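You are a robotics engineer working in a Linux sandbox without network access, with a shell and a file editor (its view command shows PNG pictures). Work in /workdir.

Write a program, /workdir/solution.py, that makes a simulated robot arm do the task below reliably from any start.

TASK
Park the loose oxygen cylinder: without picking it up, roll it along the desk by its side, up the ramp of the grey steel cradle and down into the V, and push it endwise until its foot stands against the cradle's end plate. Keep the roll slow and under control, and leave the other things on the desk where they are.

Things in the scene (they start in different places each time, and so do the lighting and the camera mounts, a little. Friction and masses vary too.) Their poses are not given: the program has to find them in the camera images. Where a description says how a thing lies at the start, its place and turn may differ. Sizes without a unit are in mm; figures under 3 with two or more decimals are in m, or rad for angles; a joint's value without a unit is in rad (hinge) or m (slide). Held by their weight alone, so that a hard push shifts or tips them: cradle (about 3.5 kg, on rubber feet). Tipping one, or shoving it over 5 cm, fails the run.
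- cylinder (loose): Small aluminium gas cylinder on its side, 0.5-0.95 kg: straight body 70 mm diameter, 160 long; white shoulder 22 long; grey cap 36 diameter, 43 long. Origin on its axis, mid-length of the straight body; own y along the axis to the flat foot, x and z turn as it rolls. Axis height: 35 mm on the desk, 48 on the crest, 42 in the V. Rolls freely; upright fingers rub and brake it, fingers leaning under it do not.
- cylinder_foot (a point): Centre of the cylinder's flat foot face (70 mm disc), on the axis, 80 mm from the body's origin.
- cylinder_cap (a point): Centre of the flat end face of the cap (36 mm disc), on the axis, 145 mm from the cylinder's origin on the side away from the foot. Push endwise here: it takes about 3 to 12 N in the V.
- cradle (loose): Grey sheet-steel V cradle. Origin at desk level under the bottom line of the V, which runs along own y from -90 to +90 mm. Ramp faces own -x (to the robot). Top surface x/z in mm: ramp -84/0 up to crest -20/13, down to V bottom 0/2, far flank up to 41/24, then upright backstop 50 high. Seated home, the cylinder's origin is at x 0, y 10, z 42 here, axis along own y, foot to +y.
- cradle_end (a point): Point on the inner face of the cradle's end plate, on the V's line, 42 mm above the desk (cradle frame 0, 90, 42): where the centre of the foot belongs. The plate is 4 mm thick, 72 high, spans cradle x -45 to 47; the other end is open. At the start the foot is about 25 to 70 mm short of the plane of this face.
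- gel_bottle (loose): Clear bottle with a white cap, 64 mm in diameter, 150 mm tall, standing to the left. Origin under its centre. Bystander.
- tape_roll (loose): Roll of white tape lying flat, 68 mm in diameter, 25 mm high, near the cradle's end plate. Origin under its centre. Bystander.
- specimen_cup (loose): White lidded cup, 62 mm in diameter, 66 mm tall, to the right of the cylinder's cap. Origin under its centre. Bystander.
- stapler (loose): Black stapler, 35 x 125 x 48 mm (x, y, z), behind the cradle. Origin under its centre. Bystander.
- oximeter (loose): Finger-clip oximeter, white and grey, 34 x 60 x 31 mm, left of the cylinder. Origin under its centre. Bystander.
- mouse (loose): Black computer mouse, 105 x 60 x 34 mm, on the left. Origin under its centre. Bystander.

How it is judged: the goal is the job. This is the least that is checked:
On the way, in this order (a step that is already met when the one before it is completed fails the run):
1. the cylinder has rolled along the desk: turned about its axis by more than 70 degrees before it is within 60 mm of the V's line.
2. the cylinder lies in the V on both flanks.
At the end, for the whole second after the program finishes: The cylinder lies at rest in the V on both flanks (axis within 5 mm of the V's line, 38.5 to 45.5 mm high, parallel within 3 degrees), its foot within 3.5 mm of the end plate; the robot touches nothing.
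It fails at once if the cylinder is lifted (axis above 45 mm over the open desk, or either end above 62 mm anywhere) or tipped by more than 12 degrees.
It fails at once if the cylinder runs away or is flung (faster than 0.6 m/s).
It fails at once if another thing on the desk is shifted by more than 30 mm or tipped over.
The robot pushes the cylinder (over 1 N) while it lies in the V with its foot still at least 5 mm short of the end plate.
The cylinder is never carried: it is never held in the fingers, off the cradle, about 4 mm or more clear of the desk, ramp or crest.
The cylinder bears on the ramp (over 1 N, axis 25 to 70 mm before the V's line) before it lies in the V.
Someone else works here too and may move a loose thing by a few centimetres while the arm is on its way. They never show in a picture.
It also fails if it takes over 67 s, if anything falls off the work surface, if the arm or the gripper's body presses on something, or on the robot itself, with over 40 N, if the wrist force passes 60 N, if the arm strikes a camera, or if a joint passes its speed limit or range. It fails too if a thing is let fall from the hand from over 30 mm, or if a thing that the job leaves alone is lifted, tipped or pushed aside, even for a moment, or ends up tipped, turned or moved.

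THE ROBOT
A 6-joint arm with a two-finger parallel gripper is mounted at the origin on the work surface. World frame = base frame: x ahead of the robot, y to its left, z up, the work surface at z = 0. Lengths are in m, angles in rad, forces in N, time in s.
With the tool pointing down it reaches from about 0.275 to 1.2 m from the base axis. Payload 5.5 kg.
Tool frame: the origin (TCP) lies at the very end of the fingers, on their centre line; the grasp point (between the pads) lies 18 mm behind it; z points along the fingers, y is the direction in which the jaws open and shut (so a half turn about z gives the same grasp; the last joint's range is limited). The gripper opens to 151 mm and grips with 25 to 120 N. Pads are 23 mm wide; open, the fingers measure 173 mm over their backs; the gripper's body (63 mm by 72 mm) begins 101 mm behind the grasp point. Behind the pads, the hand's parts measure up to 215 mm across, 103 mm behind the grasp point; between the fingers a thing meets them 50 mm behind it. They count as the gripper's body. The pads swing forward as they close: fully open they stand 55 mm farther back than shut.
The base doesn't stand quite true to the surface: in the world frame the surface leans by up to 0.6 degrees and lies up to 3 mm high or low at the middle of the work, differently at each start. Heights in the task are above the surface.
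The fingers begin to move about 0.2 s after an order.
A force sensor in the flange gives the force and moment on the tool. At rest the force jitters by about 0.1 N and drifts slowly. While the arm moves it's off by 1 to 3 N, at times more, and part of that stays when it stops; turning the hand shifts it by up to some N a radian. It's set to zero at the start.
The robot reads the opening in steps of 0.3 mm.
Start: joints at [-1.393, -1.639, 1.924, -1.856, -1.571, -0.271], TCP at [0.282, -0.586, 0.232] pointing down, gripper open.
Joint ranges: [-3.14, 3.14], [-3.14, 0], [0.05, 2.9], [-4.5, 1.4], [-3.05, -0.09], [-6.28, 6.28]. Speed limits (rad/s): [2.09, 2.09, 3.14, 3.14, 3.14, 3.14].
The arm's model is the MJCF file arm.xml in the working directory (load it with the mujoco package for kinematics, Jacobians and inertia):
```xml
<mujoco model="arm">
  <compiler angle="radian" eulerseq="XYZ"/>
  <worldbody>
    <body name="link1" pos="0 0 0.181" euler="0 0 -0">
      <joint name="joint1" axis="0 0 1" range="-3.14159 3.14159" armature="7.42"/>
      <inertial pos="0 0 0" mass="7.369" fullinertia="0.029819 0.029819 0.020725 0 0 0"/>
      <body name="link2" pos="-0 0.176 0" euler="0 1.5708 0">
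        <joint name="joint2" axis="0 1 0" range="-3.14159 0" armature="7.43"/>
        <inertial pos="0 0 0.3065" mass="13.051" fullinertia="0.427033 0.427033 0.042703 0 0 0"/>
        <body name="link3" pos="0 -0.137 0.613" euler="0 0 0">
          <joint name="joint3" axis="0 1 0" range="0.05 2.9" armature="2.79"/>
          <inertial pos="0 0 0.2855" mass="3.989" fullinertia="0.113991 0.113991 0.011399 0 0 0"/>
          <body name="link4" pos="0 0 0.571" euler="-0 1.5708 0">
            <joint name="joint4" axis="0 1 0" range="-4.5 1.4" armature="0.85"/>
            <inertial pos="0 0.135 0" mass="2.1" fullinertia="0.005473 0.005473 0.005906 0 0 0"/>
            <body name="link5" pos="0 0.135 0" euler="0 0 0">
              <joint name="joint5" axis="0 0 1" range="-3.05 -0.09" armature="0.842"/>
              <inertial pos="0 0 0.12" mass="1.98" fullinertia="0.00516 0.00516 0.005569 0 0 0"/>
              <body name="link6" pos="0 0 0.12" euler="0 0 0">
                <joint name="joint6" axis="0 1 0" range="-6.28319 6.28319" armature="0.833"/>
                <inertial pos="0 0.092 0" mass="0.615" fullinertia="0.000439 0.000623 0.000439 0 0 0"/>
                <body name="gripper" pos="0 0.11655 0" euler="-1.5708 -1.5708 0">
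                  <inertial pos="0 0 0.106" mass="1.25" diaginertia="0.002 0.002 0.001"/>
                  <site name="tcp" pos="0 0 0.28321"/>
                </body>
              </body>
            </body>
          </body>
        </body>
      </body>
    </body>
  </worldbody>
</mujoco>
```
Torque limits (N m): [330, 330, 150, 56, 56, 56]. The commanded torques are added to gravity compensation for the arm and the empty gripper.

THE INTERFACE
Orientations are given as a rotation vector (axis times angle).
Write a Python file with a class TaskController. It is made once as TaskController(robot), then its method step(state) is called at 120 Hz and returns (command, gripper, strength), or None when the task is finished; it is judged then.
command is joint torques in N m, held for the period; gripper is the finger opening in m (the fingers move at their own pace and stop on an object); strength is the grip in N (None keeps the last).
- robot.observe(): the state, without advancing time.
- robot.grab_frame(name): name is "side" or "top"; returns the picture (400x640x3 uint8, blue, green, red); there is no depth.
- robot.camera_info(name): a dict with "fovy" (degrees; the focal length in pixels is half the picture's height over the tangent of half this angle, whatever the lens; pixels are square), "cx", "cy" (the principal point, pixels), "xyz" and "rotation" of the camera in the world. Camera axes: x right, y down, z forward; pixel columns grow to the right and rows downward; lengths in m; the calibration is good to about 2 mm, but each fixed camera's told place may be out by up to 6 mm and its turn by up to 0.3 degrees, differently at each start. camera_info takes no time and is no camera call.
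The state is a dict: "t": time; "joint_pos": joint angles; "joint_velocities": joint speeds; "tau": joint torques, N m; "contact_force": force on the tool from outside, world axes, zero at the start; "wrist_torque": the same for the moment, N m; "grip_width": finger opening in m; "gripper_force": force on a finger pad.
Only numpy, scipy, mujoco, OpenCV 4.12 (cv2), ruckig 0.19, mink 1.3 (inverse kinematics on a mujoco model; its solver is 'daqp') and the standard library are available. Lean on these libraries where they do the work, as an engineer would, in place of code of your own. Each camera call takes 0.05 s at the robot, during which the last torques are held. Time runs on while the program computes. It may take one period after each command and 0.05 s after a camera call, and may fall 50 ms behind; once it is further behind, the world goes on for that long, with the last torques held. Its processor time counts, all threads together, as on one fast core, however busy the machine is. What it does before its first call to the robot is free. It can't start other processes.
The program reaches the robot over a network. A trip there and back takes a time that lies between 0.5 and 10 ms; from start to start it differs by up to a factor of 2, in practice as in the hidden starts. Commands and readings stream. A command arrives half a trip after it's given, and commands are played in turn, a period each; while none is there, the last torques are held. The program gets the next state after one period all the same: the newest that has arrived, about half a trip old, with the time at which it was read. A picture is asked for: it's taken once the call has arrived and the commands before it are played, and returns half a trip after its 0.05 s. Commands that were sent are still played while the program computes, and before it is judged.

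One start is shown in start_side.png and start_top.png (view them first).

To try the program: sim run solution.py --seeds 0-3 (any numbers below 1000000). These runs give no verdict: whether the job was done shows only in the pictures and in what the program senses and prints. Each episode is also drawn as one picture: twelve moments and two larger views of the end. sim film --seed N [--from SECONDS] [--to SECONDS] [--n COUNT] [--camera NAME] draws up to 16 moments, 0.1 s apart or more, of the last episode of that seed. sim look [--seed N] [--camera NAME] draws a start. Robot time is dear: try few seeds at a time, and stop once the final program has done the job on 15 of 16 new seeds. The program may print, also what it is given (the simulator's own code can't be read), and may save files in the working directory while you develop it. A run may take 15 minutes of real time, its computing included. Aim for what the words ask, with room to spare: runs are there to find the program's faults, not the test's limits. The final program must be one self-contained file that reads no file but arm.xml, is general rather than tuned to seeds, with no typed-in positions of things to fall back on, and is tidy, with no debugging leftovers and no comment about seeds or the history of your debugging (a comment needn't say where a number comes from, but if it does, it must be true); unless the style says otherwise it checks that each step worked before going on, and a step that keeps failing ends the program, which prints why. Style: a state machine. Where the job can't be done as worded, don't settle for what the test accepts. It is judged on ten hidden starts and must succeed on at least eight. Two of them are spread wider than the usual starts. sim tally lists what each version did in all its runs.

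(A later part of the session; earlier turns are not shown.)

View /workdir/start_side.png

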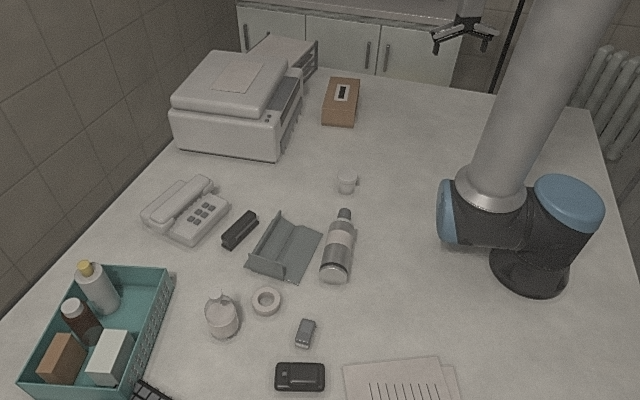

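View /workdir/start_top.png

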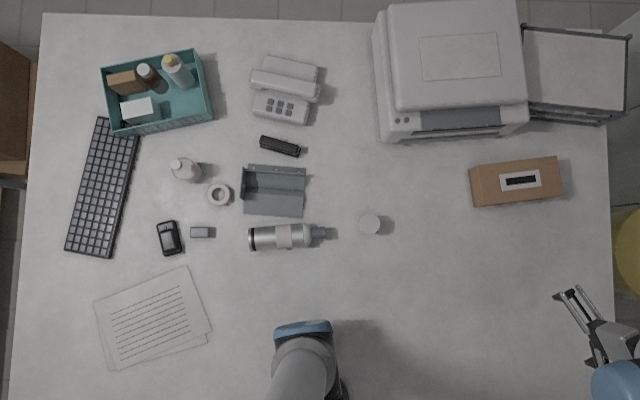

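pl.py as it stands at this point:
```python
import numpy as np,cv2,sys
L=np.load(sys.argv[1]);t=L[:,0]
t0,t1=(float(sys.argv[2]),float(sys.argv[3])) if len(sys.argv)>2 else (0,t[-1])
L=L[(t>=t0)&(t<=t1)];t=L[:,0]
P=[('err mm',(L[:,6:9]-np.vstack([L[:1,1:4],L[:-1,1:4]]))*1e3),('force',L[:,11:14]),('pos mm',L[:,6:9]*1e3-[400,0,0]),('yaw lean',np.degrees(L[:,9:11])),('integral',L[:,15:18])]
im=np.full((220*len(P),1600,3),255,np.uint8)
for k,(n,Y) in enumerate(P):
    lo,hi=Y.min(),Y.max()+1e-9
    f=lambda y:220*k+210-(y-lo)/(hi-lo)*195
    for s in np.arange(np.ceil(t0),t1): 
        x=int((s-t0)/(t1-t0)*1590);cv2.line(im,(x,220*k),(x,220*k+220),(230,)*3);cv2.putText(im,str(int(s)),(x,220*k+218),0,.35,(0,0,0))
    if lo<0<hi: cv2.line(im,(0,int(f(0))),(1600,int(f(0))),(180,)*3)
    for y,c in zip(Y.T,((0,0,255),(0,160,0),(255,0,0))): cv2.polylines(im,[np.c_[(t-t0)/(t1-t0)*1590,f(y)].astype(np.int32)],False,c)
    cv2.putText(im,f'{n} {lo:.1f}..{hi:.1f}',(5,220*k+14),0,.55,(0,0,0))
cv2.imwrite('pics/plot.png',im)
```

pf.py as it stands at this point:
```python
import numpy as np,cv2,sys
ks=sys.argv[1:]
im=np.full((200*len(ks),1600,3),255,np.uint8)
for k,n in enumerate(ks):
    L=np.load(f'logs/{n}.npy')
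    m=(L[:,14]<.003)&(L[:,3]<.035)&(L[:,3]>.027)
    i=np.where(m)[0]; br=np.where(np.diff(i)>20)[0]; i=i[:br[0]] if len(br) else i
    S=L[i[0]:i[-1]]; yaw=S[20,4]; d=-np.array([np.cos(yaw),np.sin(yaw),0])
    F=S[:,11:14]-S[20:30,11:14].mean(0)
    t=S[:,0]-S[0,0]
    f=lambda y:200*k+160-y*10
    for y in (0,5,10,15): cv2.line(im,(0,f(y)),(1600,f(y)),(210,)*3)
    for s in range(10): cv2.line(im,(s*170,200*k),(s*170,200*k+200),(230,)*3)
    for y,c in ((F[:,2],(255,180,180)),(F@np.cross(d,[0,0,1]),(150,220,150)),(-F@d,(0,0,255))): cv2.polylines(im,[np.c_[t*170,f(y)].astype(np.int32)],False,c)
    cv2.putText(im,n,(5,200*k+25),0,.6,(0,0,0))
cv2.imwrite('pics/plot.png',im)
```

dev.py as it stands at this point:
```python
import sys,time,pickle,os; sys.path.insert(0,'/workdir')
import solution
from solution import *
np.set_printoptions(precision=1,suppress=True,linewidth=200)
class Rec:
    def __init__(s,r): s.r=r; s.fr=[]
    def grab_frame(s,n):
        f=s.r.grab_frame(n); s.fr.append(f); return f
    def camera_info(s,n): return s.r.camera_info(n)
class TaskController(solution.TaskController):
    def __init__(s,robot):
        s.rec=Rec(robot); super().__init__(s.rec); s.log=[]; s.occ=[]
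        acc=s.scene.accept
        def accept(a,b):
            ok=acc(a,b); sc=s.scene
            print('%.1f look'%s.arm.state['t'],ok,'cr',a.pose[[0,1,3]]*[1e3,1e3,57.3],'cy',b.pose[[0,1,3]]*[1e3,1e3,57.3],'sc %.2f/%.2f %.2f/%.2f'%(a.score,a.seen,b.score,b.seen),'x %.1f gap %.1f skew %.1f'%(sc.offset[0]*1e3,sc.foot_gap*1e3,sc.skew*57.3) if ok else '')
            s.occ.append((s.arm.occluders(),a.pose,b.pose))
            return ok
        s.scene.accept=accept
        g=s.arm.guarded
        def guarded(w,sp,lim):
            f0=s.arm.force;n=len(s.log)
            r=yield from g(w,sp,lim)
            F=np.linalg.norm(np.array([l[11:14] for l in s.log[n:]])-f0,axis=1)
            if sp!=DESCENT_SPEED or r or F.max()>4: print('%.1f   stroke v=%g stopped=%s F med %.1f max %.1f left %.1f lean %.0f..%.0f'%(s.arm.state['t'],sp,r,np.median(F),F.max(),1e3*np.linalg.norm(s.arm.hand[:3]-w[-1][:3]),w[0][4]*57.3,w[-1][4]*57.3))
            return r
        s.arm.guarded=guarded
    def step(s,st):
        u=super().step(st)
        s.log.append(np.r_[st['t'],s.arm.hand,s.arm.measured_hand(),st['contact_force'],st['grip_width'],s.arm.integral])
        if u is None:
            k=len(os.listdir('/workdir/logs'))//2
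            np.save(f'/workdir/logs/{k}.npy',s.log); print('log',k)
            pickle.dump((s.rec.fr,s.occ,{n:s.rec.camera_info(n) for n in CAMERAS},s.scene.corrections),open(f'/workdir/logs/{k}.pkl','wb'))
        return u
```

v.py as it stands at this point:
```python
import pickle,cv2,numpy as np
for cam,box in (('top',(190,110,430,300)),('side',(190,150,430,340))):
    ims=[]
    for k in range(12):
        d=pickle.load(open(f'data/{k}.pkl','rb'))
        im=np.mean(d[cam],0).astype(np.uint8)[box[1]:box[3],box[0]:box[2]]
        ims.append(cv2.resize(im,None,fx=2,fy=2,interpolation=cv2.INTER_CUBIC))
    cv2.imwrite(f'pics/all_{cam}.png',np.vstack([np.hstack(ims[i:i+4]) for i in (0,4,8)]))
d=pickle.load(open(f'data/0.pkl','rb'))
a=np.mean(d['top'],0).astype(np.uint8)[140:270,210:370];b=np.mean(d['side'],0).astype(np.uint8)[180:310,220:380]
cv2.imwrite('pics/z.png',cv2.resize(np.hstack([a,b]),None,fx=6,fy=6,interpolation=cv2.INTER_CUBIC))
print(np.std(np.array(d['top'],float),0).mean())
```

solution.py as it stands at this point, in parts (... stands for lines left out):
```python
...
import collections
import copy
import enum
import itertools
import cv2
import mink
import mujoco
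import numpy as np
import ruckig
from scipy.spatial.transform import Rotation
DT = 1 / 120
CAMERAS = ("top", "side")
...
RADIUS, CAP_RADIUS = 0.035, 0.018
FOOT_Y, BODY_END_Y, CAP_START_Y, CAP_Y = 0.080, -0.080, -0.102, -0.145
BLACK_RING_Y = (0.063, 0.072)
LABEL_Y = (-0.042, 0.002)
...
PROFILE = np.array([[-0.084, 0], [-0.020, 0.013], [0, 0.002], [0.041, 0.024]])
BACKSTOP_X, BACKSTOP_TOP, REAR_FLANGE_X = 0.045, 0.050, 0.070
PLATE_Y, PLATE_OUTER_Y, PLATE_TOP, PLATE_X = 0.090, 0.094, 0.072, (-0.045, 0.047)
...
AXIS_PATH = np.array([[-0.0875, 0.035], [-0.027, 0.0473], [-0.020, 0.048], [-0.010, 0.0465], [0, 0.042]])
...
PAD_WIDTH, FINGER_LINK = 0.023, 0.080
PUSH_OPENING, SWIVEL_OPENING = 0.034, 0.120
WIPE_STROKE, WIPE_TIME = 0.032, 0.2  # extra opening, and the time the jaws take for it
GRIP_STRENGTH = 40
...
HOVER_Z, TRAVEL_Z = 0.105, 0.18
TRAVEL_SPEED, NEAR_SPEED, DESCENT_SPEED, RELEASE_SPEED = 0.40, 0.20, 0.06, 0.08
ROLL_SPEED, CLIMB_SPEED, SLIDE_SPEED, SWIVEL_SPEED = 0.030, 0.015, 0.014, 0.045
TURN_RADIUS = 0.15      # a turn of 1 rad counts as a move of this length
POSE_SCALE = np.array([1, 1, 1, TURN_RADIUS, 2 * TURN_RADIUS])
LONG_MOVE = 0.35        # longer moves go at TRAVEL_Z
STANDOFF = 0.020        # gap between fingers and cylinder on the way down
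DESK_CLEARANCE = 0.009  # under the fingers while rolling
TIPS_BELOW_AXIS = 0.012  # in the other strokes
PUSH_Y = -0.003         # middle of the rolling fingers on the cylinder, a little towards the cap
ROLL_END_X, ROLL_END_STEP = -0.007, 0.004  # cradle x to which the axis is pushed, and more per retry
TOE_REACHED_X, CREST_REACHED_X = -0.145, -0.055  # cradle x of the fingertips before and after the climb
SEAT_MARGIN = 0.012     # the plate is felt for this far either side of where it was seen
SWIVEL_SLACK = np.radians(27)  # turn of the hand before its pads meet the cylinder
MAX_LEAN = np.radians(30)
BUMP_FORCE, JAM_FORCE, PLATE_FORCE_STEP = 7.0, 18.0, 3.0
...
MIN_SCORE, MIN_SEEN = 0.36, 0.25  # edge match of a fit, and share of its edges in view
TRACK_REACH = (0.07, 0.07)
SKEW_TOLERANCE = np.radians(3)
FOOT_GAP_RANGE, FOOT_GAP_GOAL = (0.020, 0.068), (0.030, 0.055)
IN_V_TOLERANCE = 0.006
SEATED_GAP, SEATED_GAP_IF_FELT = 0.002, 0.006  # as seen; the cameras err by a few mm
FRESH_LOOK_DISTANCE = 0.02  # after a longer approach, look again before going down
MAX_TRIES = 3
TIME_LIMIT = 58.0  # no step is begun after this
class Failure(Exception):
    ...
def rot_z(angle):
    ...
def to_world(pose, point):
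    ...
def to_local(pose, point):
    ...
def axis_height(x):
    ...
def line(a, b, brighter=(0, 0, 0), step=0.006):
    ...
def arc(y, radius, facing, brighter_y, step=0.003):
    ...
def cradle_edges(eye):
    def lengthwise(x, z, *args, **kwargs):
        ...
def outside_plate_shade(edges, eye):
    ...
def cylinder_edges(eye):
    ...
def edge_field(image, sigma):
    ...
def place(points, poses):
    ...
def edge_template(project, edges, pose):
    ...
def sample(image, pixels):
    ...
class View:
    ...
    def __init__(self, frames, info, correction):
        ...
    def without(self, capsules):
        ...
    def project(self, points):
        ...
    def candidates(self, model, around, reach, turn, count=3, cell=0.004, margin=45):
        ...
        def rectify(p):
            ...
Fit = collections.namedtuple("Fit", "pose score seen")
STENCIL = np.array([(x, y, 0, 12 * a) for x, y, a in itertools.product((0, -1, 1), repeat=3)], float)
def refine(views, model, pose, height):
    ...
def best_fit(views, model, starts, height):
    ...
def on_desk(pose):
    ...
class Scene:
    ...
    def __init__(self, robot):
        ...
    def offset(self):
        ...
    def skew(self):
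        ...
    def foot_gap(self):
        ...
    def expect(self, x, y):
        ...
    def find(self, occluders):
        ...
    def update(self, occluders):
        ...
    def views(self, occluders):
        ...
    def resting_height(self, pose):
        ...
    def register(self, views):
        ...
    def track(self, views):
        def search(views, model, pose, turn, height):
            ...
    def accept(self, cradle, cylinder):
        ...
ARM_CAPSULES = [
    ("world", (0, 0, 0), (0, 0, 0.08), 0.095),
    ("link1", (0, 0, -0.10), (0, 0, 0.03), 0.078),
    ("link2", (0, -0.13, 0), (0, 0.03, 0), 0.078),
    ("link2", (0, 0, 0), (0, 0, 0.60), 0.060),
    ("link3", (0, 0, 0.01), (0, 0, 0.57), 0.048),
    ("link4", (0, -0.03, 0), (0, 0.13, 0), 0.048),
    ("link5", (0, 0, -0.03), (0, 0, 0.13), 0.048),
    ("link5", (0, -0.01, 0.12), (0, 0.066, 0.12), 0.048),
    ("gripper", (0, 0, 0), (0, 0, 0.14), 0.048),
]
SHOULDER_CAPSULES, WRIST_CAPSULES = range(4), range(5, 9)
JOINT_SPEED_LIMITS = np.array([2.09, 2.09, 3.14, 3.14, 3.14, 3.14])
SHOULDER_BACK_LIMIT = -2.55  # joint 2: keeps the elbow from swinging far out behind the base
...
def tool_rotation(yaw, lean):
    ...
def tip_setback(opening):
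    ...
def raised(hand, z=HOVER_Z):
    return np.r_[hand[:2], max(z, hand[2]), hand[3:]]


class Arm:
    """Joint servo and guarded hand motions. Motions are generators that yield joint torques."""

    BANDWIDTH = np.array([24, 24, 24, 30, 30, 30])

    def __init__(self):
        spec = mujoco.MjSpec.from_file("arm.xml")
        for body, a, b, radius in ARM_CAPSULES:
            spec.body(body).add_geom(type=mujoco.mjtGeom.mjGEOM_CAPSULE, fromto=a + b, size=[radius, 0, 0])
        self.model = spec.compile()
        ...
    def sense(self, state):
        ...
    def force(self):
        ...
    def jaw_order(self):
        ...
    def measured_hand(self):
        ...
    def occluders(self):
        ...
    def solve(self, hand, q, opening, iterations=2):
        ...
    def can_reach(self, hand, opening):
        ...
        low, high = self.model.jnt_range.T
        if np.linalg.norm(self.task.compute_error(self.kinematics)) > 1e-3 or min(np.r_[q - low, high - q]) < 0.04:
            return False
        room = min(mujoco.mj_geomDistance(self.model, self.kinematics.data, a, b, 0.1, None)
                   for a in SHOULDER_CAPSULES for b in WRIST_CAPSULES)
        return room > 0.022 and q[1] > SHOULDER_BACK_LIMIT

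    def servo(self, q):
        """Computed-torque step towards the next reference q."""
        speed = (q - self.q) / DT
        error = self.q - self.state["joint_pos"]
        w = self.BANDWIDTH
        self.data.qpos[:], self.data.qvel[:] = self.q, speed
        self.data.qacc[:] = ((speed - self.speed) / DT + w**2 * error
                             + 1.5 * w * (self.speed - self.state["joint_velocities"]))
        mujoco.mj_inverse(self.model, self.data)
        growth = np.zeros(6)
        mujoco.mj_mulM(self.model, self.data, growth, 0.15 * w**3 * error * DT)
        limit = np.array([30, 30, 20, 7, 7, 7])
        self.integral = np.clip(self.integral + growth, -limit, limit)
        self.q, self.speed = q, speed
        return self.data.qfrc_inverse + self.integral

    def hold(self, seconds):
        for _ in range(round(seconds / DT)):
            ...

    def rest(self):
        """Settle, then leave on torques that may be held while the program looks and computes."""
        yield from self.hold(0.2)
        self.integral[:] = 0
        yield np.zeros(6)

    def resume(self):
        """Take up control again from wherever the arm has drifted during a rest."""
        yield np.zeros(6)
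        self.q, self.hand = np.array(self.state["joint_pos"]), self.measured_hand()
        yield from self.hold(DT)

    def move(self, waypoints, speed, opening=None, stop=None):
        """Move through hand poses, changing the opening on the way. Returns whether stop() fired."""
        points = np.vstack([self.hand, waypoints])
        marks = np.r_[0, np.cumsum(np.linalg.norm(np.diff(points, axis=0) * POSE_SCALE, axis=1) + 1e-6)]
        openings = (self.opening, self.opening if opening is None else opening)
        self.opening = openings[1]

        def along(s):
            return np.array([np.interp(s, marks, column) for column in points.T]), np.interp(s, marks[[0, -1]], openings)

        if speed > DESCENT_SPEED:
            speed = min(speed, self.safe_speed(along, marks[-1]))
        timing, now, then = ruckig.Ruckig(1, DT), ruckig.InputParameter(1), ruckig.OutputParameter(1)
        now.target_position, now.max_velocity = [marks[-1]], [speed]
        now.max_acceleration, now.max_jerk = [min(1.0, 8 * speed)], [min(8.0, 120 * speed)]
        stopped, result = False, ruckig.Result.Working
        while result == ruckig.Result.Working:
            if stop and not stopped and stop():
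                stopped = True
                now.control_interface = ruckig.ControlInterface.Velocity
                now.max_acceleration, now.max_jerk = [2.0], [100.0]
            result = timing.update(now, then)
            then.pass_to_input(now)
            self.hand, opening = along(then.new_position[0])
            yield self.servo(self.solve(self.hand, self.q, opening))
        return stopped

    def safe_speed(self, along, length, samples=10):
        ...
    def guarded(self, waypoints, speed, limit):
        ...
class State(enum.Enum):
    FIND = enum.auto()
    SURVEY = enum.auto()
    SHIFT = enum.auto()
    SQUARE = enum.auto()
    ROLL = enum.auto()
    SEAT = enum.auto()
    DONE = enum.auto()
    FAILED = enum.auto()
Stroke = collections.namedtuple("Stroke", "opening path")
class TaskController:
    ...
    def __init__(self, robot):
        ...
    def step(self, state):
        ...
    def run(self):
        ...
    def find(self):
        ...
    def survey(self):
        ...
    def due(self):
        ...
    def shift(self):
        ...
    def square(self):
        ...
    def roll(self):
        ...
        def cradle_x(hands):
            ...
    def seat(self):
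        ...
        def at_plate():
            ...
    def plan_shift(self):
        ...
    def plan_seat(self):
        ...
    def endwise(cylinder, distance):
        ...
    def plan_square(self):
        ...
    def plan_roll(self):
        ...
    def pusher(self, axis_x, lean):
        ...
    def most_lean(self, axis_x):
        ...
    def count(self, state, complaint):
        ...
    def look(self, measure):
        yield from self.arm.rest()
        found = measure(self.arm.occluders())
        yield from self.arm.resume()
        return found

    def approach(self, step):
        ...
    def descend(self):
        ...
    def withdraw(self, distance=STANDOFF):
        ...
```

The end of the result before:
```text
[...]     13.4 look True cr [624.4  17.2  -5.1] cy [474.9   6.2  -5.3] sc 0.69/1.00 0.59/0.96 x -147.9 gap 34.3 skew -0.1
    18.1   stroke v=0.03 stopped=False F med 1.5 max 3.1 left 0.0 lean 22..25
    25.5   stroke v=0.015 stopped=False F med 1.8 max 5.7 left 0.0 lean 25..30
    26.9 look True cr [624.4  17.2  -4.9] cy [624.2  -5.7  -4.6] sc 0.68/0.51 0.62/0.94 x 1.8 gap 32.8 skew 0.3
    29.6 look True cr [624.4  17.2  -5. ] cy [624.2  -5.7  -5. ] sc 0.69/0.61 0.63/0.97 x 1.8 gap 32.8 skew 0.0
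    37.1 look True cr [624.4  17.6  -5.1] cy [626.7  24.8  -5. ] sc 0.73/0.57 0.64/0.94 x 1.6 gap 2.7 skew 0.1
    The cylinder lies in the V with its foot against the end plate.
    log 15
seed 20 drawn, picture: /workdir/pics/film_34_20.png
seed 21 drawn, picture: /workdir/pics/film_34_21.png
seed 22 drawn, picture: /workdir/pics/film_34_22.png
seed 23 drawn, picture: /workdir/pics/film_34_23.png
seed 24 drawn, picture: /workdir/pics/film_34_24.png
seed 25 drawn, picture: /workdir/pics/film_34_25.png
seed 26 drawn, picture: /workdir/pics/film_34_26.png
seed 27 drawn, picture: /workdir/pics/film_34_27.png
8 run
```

```bash
cd /workdir; sim film --seed 22 --from 1.6 --to 2.7 --n 8 --camera side; sim film --seed 22 --from 1.6 --to 2.7 --n 8 --camera top
```

View /workdir/pics/film_34_22.png

```text
picture: /workdir/pics/part_0_22.png
picture: /workdir/pics/part_1_22.png
```

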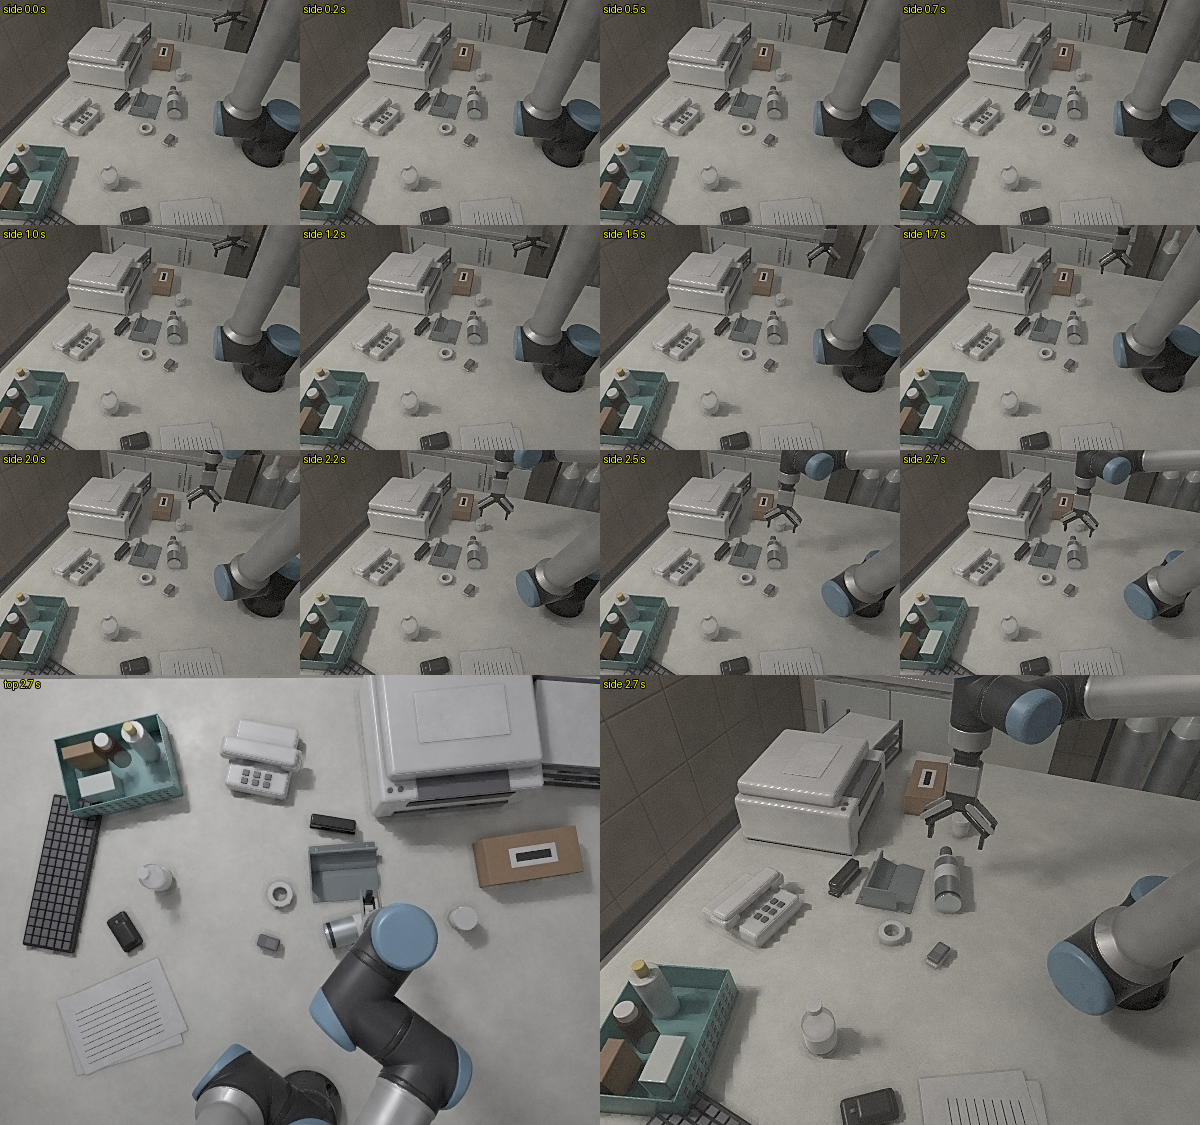

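```bash
cd /workdir; cat > off.py <<'E'
from solution import *
np.set_printoptions(precision=3,suppress=True,linewidth=200)
rng=np.random.default_rng(0)
worst=[]
for k in range(150):
    c=TaskController(None);a=c.arm
    st=dict(t=0,joint_pos=np.array([-1.393,-1.639,1.924,-1.856,-1.571,-.271]),joint_velocities=np.zeros(6),contact_force=np.zeros(3),grip_width=.150876)
    a.sense(st)
    c.scene.cradle=np.array([.627,-.1046,0,4.6/57.3]);c.scene.cylinder=np.array([.469,-.1314,.035,15.9/57.3])+rng.normal(size=4)*[.001,.001,0,.003]
    T=[]
    for u in c.approach(State.SQUARE):
        T.append(u); st['joint_pos']=a.q.copy(); st['joint_velocities']=a.speed.copy(); st['grip_width']=a.opening
    T=np.abs(T).max(1);worst.append((T.max(),T.argmax()/120,len(T)/120))
print(np.array(sorted(worst))[[0,75,-5,-4,-3,-2,-1]])
E
python off.py
```

```text
[[20.109  0.008  2.5  ]
 [20.114  0.008  2.5  ]
 [20.117  0.008  2.508]
 [20.117  0.008  2.508]
 [20.117  0.008  2.508]
 [20.117  0.008  2.508]
 [20.117  0.008  2.508]]
```

```bash
cd /workdir; cat > t4.py <<'E'
import sys; sys.path.insert(0,'/workdir')
import solution
from solution import *
class TaskController(solution.TaskController):
    L=[]
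    def step(s,st):
        u=super().step(st)
        s.L.append(np.r_[st['t'],s.arm.q-st['joint_pos'],st['joint_velocities']-s.arm.speed,u[0],st['contact_force']])
        if st['t']>2.5: np.save('/workdir/log.npy',s.L)
        return u if st['t']<3.5 else None
E
sim run t4.py --seeds 22-22; python - <<'E'
import numpy as np
np.set_printoptions(precision=3,suppress=True,linewidth=220)
L=np.load('log.npy');print(L[-45:,[0,*range(7,22)]]);print(np.round(np.diff(L[:,0]),4)[np.diff(L[:,0])>.009])
print(np.abs(L[:len(L)//20*20,7:13]).reshape(-1,20,6).max(1))
E
```

```text
seed 22: stopped at 2.69 s: the force at the wrist passed 60 N (2.69 s, 0.59 s of it while the program computed)
  peaks (forces smoothed over 0.04 s; joint_speed as a share of its limit): {'wrist_N': 61.15, 'joint_speed': 0.38}
seed 22 drawn, picture: /workdir/pics/film_35_22.png
1 run
[[   2.317    0.006   -0.096   -0.25    -0.133    0.005   -0.008    0.171   57.482   56.914    9.814   -0.327    0.858   -6.482   12.13    -9.138]
 [   2.325    0.01    -0.008    0.075    0.033    0.007   -0.002   -1.491    3.902  -19.525   -3.243   -0.448    0.517  -11.258    9.597  -42.293]
 [   2.333   -0.013    0.093    0.264    0.14    -0.004    0.003    7.513  -44.893  -61.85   -10.781    0.139    0.215    2.631  -12.593    9.243]
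 [   2.342   -0.014    0.004   -0.072   -0.033   -0.009    0.003    5.983    9.742   16.739    2.794    0.273    0.068    9.422   -9.831   45.119]
 [   2.35     0.016   -0.1     -0.266   -0.142    0.002    0.003   -7.276   60.487   59.959   10.49    -0.32    -0.129   -5.262   13.423   -8.705]
 [   2.358    0.019   -0.011    0.076    0.032    0.006    0.008   -9.054    5.447  -20.448   -3.245   -0.498   -0.445  -11.727   11.801  -45.472]
 [   2.367   -0.003    0.099    0.28     0.15    -0.006    0.007   -0.778  -47.583  -66.303  -11.466    0.135   -0.616    4.666  -10.768   10.501]
 [   2.375   -0.007    0.007   -0.074   -0.03    -0.008    0.006   -1.14     9.39    16.571    2.754    0.163   -0.741   12.26    -9.803   48.199]
 [   2.383    0.017   -0.106   -0.288   -0.155    0.003    0.009  -12.857   63.936   64.591   11.473   -0.417   -1.002   -5.37    14.023   -8.107]
 [   2.392    0.025   -0.01     0.076    0.031    0.006    0.007  -16.258    5.069  -21.037   -3.167   -0.589   -1.076  -11.59    13.113  -48.63 ]
 [   2.4     -0.003    0.105    0.303    0.161   -0.005    0.006   -6.044  -51.067  -71.805  -12.248   -0.004   -1.181    6.479  -11.932    9.609]
 [   2.408   -0.008    0.012   -0.073   -0.034   -0.006    0.01    -5.815    6.955   16.135    2.977    0.02    -1.483   13.655  -10.534   51.347]
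 [   2.417    0.023   -0.11    -0.313   -0.168    0.005    0.01   -19.87    66.383   69.641   12.518   -0.632   -1.639   -6.444   15.205   -7.639]
 [   2.425    0.026   -0.012    0.079    0.032    0.007    0.015  -21.886    4.939  -22.271   -3.219   -0.709   -1.992  -15.472   15.694  -51.171]
 [   2.433   -0.       0.111    0.329    0.171   -0.004    0.009  -11.983  -55.385  -78.271  -13.1     -0.103   -1.915    5.709  -11.102    9.073]
 [   2.442   -0.01     0.016   -0.075   -0.034   -0.01     0.008   -9.241    4.887   16.448    3.091    0.147   -1.953   14.295  -10.604   55.037]
 [   2.45     0.018   -0.115   -0.333   -0.18     0.002    0.009  -21.124   68.299   74.279   13.432   -0.472   -2.012   -7.965   17.805   -8.297]
 [   2.458    0.024   -0.015    0.076    0.034    0.008    0.007  -23.204    5.293  -21.779   -3.281   -0.715   -1.933  -17.335   16.46   -56.316]
 [   2.467   -0.009    0.118    0.346    0.187   -0.005    0.004   -9.809  -60.291  -81.847  -14.049    0.013   -1.847    7.339  -12.193    8.412]
 [   2.475   -0.017    0.017   -0.081   -0.031   -0.008    0.004   -7.13     3.277   18.107    3.105    0.145   -1.83    15.428  -11.524   60.149]
 [   2.483    0.015   -0.12    -0.359   -0.19     0.002    0.003  -20.359   70.068   80.437   14.32    -0.452   -1.803   -9.202   16.718   -6.701]
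 [   2.492    0.025   -0.014    0.08     0.029    0.01    -0.     -23.662    2.753  -22.451   -3.149   -0.77    -1.638  -19.432   15.72   -59.629]
 [   2.5     -0.004    0.129    0.373    0.195   -0.002    0.006  -11.438  -67.341  -87.831  -14.895   -0.106   -1.863    7.737  -13.757    8.664]
 [   2.508   -0.015    0.021   -0.081   -0.032   -0.011    0.006   -8.024    0.193   18.562    3.237    0.257   -1.912   19.052  -14.157   64.092]
 [   2.517    0.015   -0.128   -0.384   -0.204    0.003    0.008  -20.708   72.671   86.521   15.417   -0.517   -1.979   -8.306   16.863   -6.555]
 [   2.525    0.028   -0.021    0.08     0.032    0.013    0.01   -25.133    4.712  -22.117   -3.218   -0.923   -2.083  -18.749   18.05   -63.774]
 [   2.533   -0.007    0.13     0.396    0.209    0.       0.012  -10.829  -70.107  -92.687  -15.8     -0.2     -2.202    9.302  -14.259    9.875]
 [   2.542   -0.018    0.025   -0.078   -0.035   -0.008    0.009   -6.915   -2.323   18.378    3.397    0.139   -2.12    21.289  -14.452   67.994]
 [   2.55     0.014   -0.136   -0.41    -0.221    0.002    0.007  -20.456   76.562   92.861   16.676   -0.488   -2.04    -9.067   18.062   -6.426]
 [   2.558    0.029   -0.02     0.082    0.032    0.008    0.009  -25.383    2.786  -22.591   -3.245   -0.737   -2.126  -22.388   20.178  -67.977]
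 [   2.567   -0.004    0.144    0.426    0.227   -0.007    0.006  -11.816  -78.537  -99.77   -17.075    0.101   -2.023    8.299  -13.717    7.179]
 [   2.575   -0.015    0.026   -0.08    -0.035   -0.01     0.009   -7.744   -3.479   19.156    3.549    0.242   -2.164   20.852  -15.442   71.343]
 [   2.583    0.02    -0.144   -0.442   -0.239    0.004    0.009  -22.37    80.493  100.244   18.031   -0.556   -2.141  -10.54    19.003   -8.912]
 [   2.592    0.031   -0.026    0.081    0.03     0.013    0.009  -26.772    4.484  -22.296   -3.147   -0.946   -2.137  -25.204   21.195  -73.663]
 [   2.6     -0.007    0.154    0.456    0.244   -0.001    0.012  -10.989  -84.76  -106.476  -18.325   -0.129   -2.285    8.503  -14.771    7.737]
 [   2.608   -0.018    0.028   -0.082   -0.029   -0.012    0.01    -6.922   -4.799   19.895    3.402    0.292   -2.229   23.136  -16.465   76.13 ]
 [   2.617    0.019   -0.158   -0.47    -0.252    0.002    0.008  -22.597   87.007  106.986   19.168   -0.492   -2.125  -11.365   19.249   -7.079]
 [   2.625    0.031   -0.03     0.082    0.028    0.008    0.008  -26.826    5.017  -22.509   -3.104   -0.721   -2.149  -25.447   21.736  -78.655]
 [   2.633   -0.005    0.161    0.484    0.258   -0.006    0.01   -12.03   -89.254 -112.898  -19.432    0.064   -2.209    9.428  -16.528    5.887]
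 [   2.642   -0.017    0.034   -0.081   -0.035   -0.01     0.012   -7.355   -7.429   19.854    3.645    0.242   -2.303   26.362  -19.421   80.315]
 [   2.65     0.023   -0.162   -0.502   -0.273    0.009    0.013  -24.2     89.795  114.189   20.618   -0.777   -2.36   -10.156   19.012   -7.251]
 [   2.658    0.037   -0.029    0.082    0.027    0.014    0.009  -29.602    3.874  -23.148   -3.157   -1.06    -2.217  -27.189   22.659  -84.542]
 [   2.667   -0.003    0.172    0.524    0.28    -0.004    0.007  -13.13   -96.348 -122.424  -21.106   -0.067   -2.145   10.979  -15.64     5.034]
 [   2.675   -0.021    0.032   -0.081   -0.03    -0.014    0.01    -6.799   -6.952   19.914    3.472    0.394   -2.258   28.533  -18.901   86.061]
 [   2.683    0.019   -0.173   -0.535   -0.289    0.006    0.011  -23.342   95.079  121.631   21.854   -0.65    -2.31   -10.368   20.877   -7.354]]
[0.825]
[[0.004 0.005 0.004 0.003 0.004 0.003]
 [0.03  0.012 0.016 0.018 0.05  0.03 ]
 [0.008 0.016 0.027 0.009 0.004 0.012]
 [0.012 0.022 0.033 0.015 0.004 0.015]
 [0.011 0.031 0.059 0.027 0.005 0.011]
 [0.014 0.031 0.077 0.039 0.005 0.01 ]
 [0.017 0.051 0.103 0.057 0.007 0.011]
 [0.016 0.069 0.166 0.088 0.006 0.011]
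 [0.019 0.092 0.243 0.131 0.008 0.011]
 [0.026 0.118 0.346 0.187 0.01  0.015]
 [0.031 0.161 0.484 0.258 0.013 0.012]]
```

```bash
cd /workdir; python - <<'E'
s=open('solution.py').read()
def rep(a,b):
    global s
    assert s.count(a)==1,a
    s=s.replace(a,b)
def between(a,b,new):
    global s
    i=s.index(a);j=s.index(b,i)
    s=s[:i]+new+s[j:]
rep("    BANDWIDTH = np.array([24, 24, 24, 30, 30, 30])\n",'''    # The damping is sized to the motors' own inertia, which keeps it stable under network delay.
    STIFFNESS = np.array([3600, 4200, 1600, 450, 400, 350])
    DAMPING = np.array([310, 330, 125, 30, 28, 25])
    INTEGRAL_RATE, INTEGRAL_LIMIT = 3.0, np.array([30, 30, 20, 7, 7, 7])
''')
between("    def servo(self, q):","    def hold(",'''    def servo(self, q):
        """Torques towards the next reference q: inverse dynamics plus PID."""
        speed = (q - self.q) / DT
        self.data.qpos[:], self.data.qvel[:], self.data.qacc[:] = self.q, speed, (speed - self.speed) / DT
        mujoco.mj_inverse(self.model, self.data)
        spring = self.STIFFNESS * (self.q - self.state["joint_pos"])
        damper = self.DAMPING * (self.speed - self.state["joint_velocities"])
        self.integral = np.clip(self.integral + self.INTEGRAL_RATE * DT * spring,
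                                -self.INTEGRAL_LIMIT, self.INTEGRAL_LIMIT)
        self.q, self.speed = q, speed
        return self.data.qfrc_inverse + spring + damper + self.integral

''')
open('solution.py','w').write(s)
E
sim run dev.py --seeds 22-22; python pl.py logs/17.npy
```

View /workdir/pics/plot.png

```text
seed 22: ran (39.74 s, 1.88 s of it while the program computed)
  peaks (forces smoothed over 0.04 s; joint_speed as a share of its limit): {'wrist_N': 7.63, 'joint_speed': 0.5}
  printed:
    0.2 look True cr [ 627.  -104.6    4.6] cy [ 469.  -131.4   15.9] sc 0.55/1.00 0.61/1.00 x -159.6 gap 25.7 skew 11.3
    3.9 look True cr [ 627.4 -105.2    4.8] cy [ 469.  -130.8   15.6] sc 0.55/0.95 0.60/0.61 x -160.0 gap 23.5 skew 10.8
    8.7   stroke v=0.045 stopped=False F med 1.1 max 3.3 left 0.0 lean 0..0
    10.9 look True cr [ 627.  -105.2    4.7] cy [ 466.4 -131.4    5.2] sc 0.55/0.95 0.63/0.61 x -162.2 gap 22.9 skew 0.5
    14.3 look True cr [ 627.  -104.6    4.4] cy [ 466.4 -132.     4.9] sc 0.55/1.00 0.61/1.00 x -162.2 gap 24.9 skew 0.5
    19.5   stroke v=0.03 stopped=False F med 1.0 max 3.4 left 0.0 lean 30..30
    26.8   stroke v=0.015 stopped=False F med 1.7 max 7.2 left 0.0 lean 30..30
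    28.2 look True cr [ 628.  -104.     4.4] cy [ 630.7 -119.1    4.4] sc 0.64/0.49 0.65/0.98 x 1.6 gap 25.2 skew -0.0
    30.8 look True cr [ 628.  -104.     4.3] cy [ 630.7 -119.1    4.4] sc 0.64/0.60 0.65/1.00 x 1.6 gap 25.2 skew 0.1
    37.8 look True cr [ 627.6 -103.     4.9] cy [628.7 -93.6   4.4] sc 0.66/0.56 0.63/0.99 x 1.9 gap 0.8 skew -0.5
    The cylinder lies in the V with its foot against the end plate.
    log 17
seed 22 drawn, picture: /workdir/pics/film_36_22.png
1 run
```

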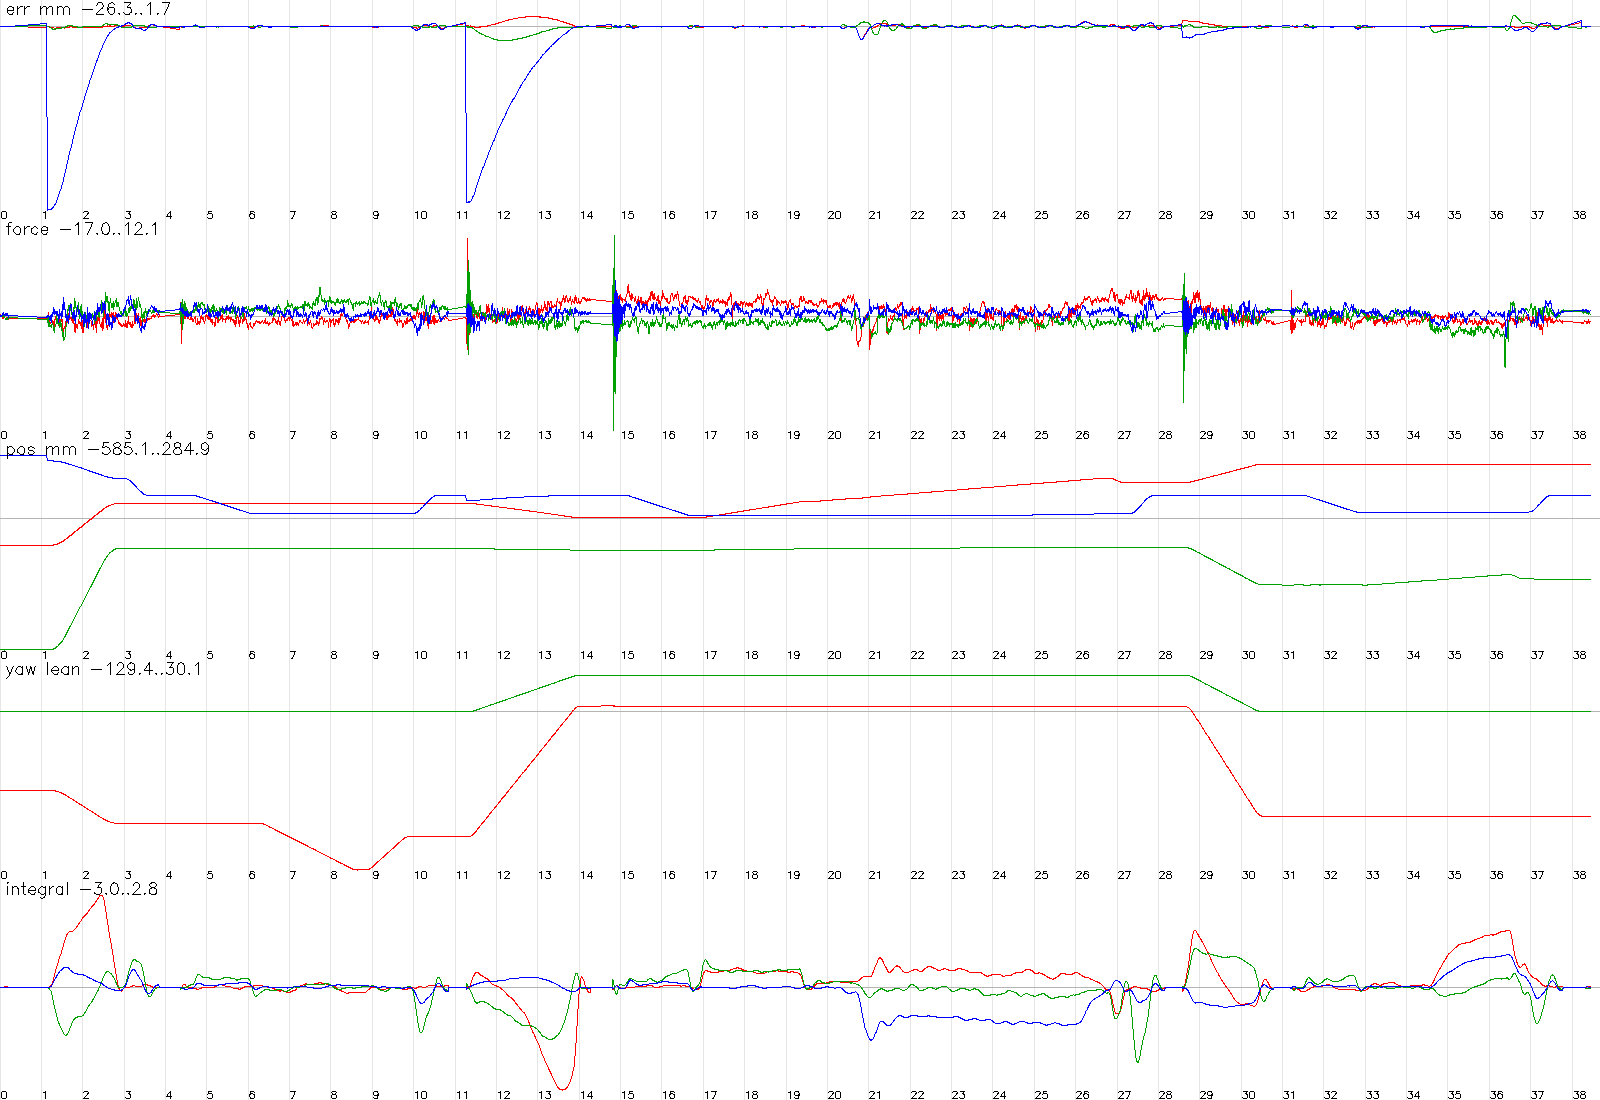

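```bash
cd /workdir; python - <<'E'
s=open('solution.py').read()
i=s.index("    def resume(self):");j=s.index("    def move(self",i);s=s[:i]+s[j:]
s=s.replace('''        found = measure(self.arm.occluders())
        yield from self.arm.resume()
        return found
''','''        return measure(self.arm.occluders())
''')
open('solution.py','w').write(s)
E
python pf.py 10 11 16 15 17; cat > ov.py <<'E'
import pickle,sys
from solution import *
rows=[]
for k in sys.argv[1:]:
    fr,occ,info,corr=pickle.load(open(f'logs/{k}.pkl','rb'));row=[]
    _,a,b=occ[-1]
    for n,f in (('top',fr[-4:-2]),('side',fr[-2:])):
      for draw in (0,1):
        v=View(f,info[n],corr[n]);o=v.project(a[:3]).astype(int)-(45,40);Z=5
        im=cv2.convertScaleAbs(cv2.resize(np.mean(f,0).astype(np.uint8)[o[1]:o[1]+80,o[0]:o[0]+96],None,fx=Z,fy=Z,interpolation=cv2.INTER_CUBIC),alpha=1.5)
        for m,p,c in ((cradle_edges,a,(0,0,255)),(cylinder_edges,b,(0,255,0)))*draw:
            for u in v.project(place(m(to_local(p,v.eye))[:,:3],p[None])[0]): cv2.circle(im,tuple(((u-o+.5)*Z-.5).round().astype(int)),1,c,-1)
        row.append(im)
    rows.append(np.hstack(row))
cv2.imwrite('pics/z.png',np.vstack(rows))
E
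python ov.py 10 11 16
```

View /workdir/pics/plot.png

View /workdir/pics/z.png

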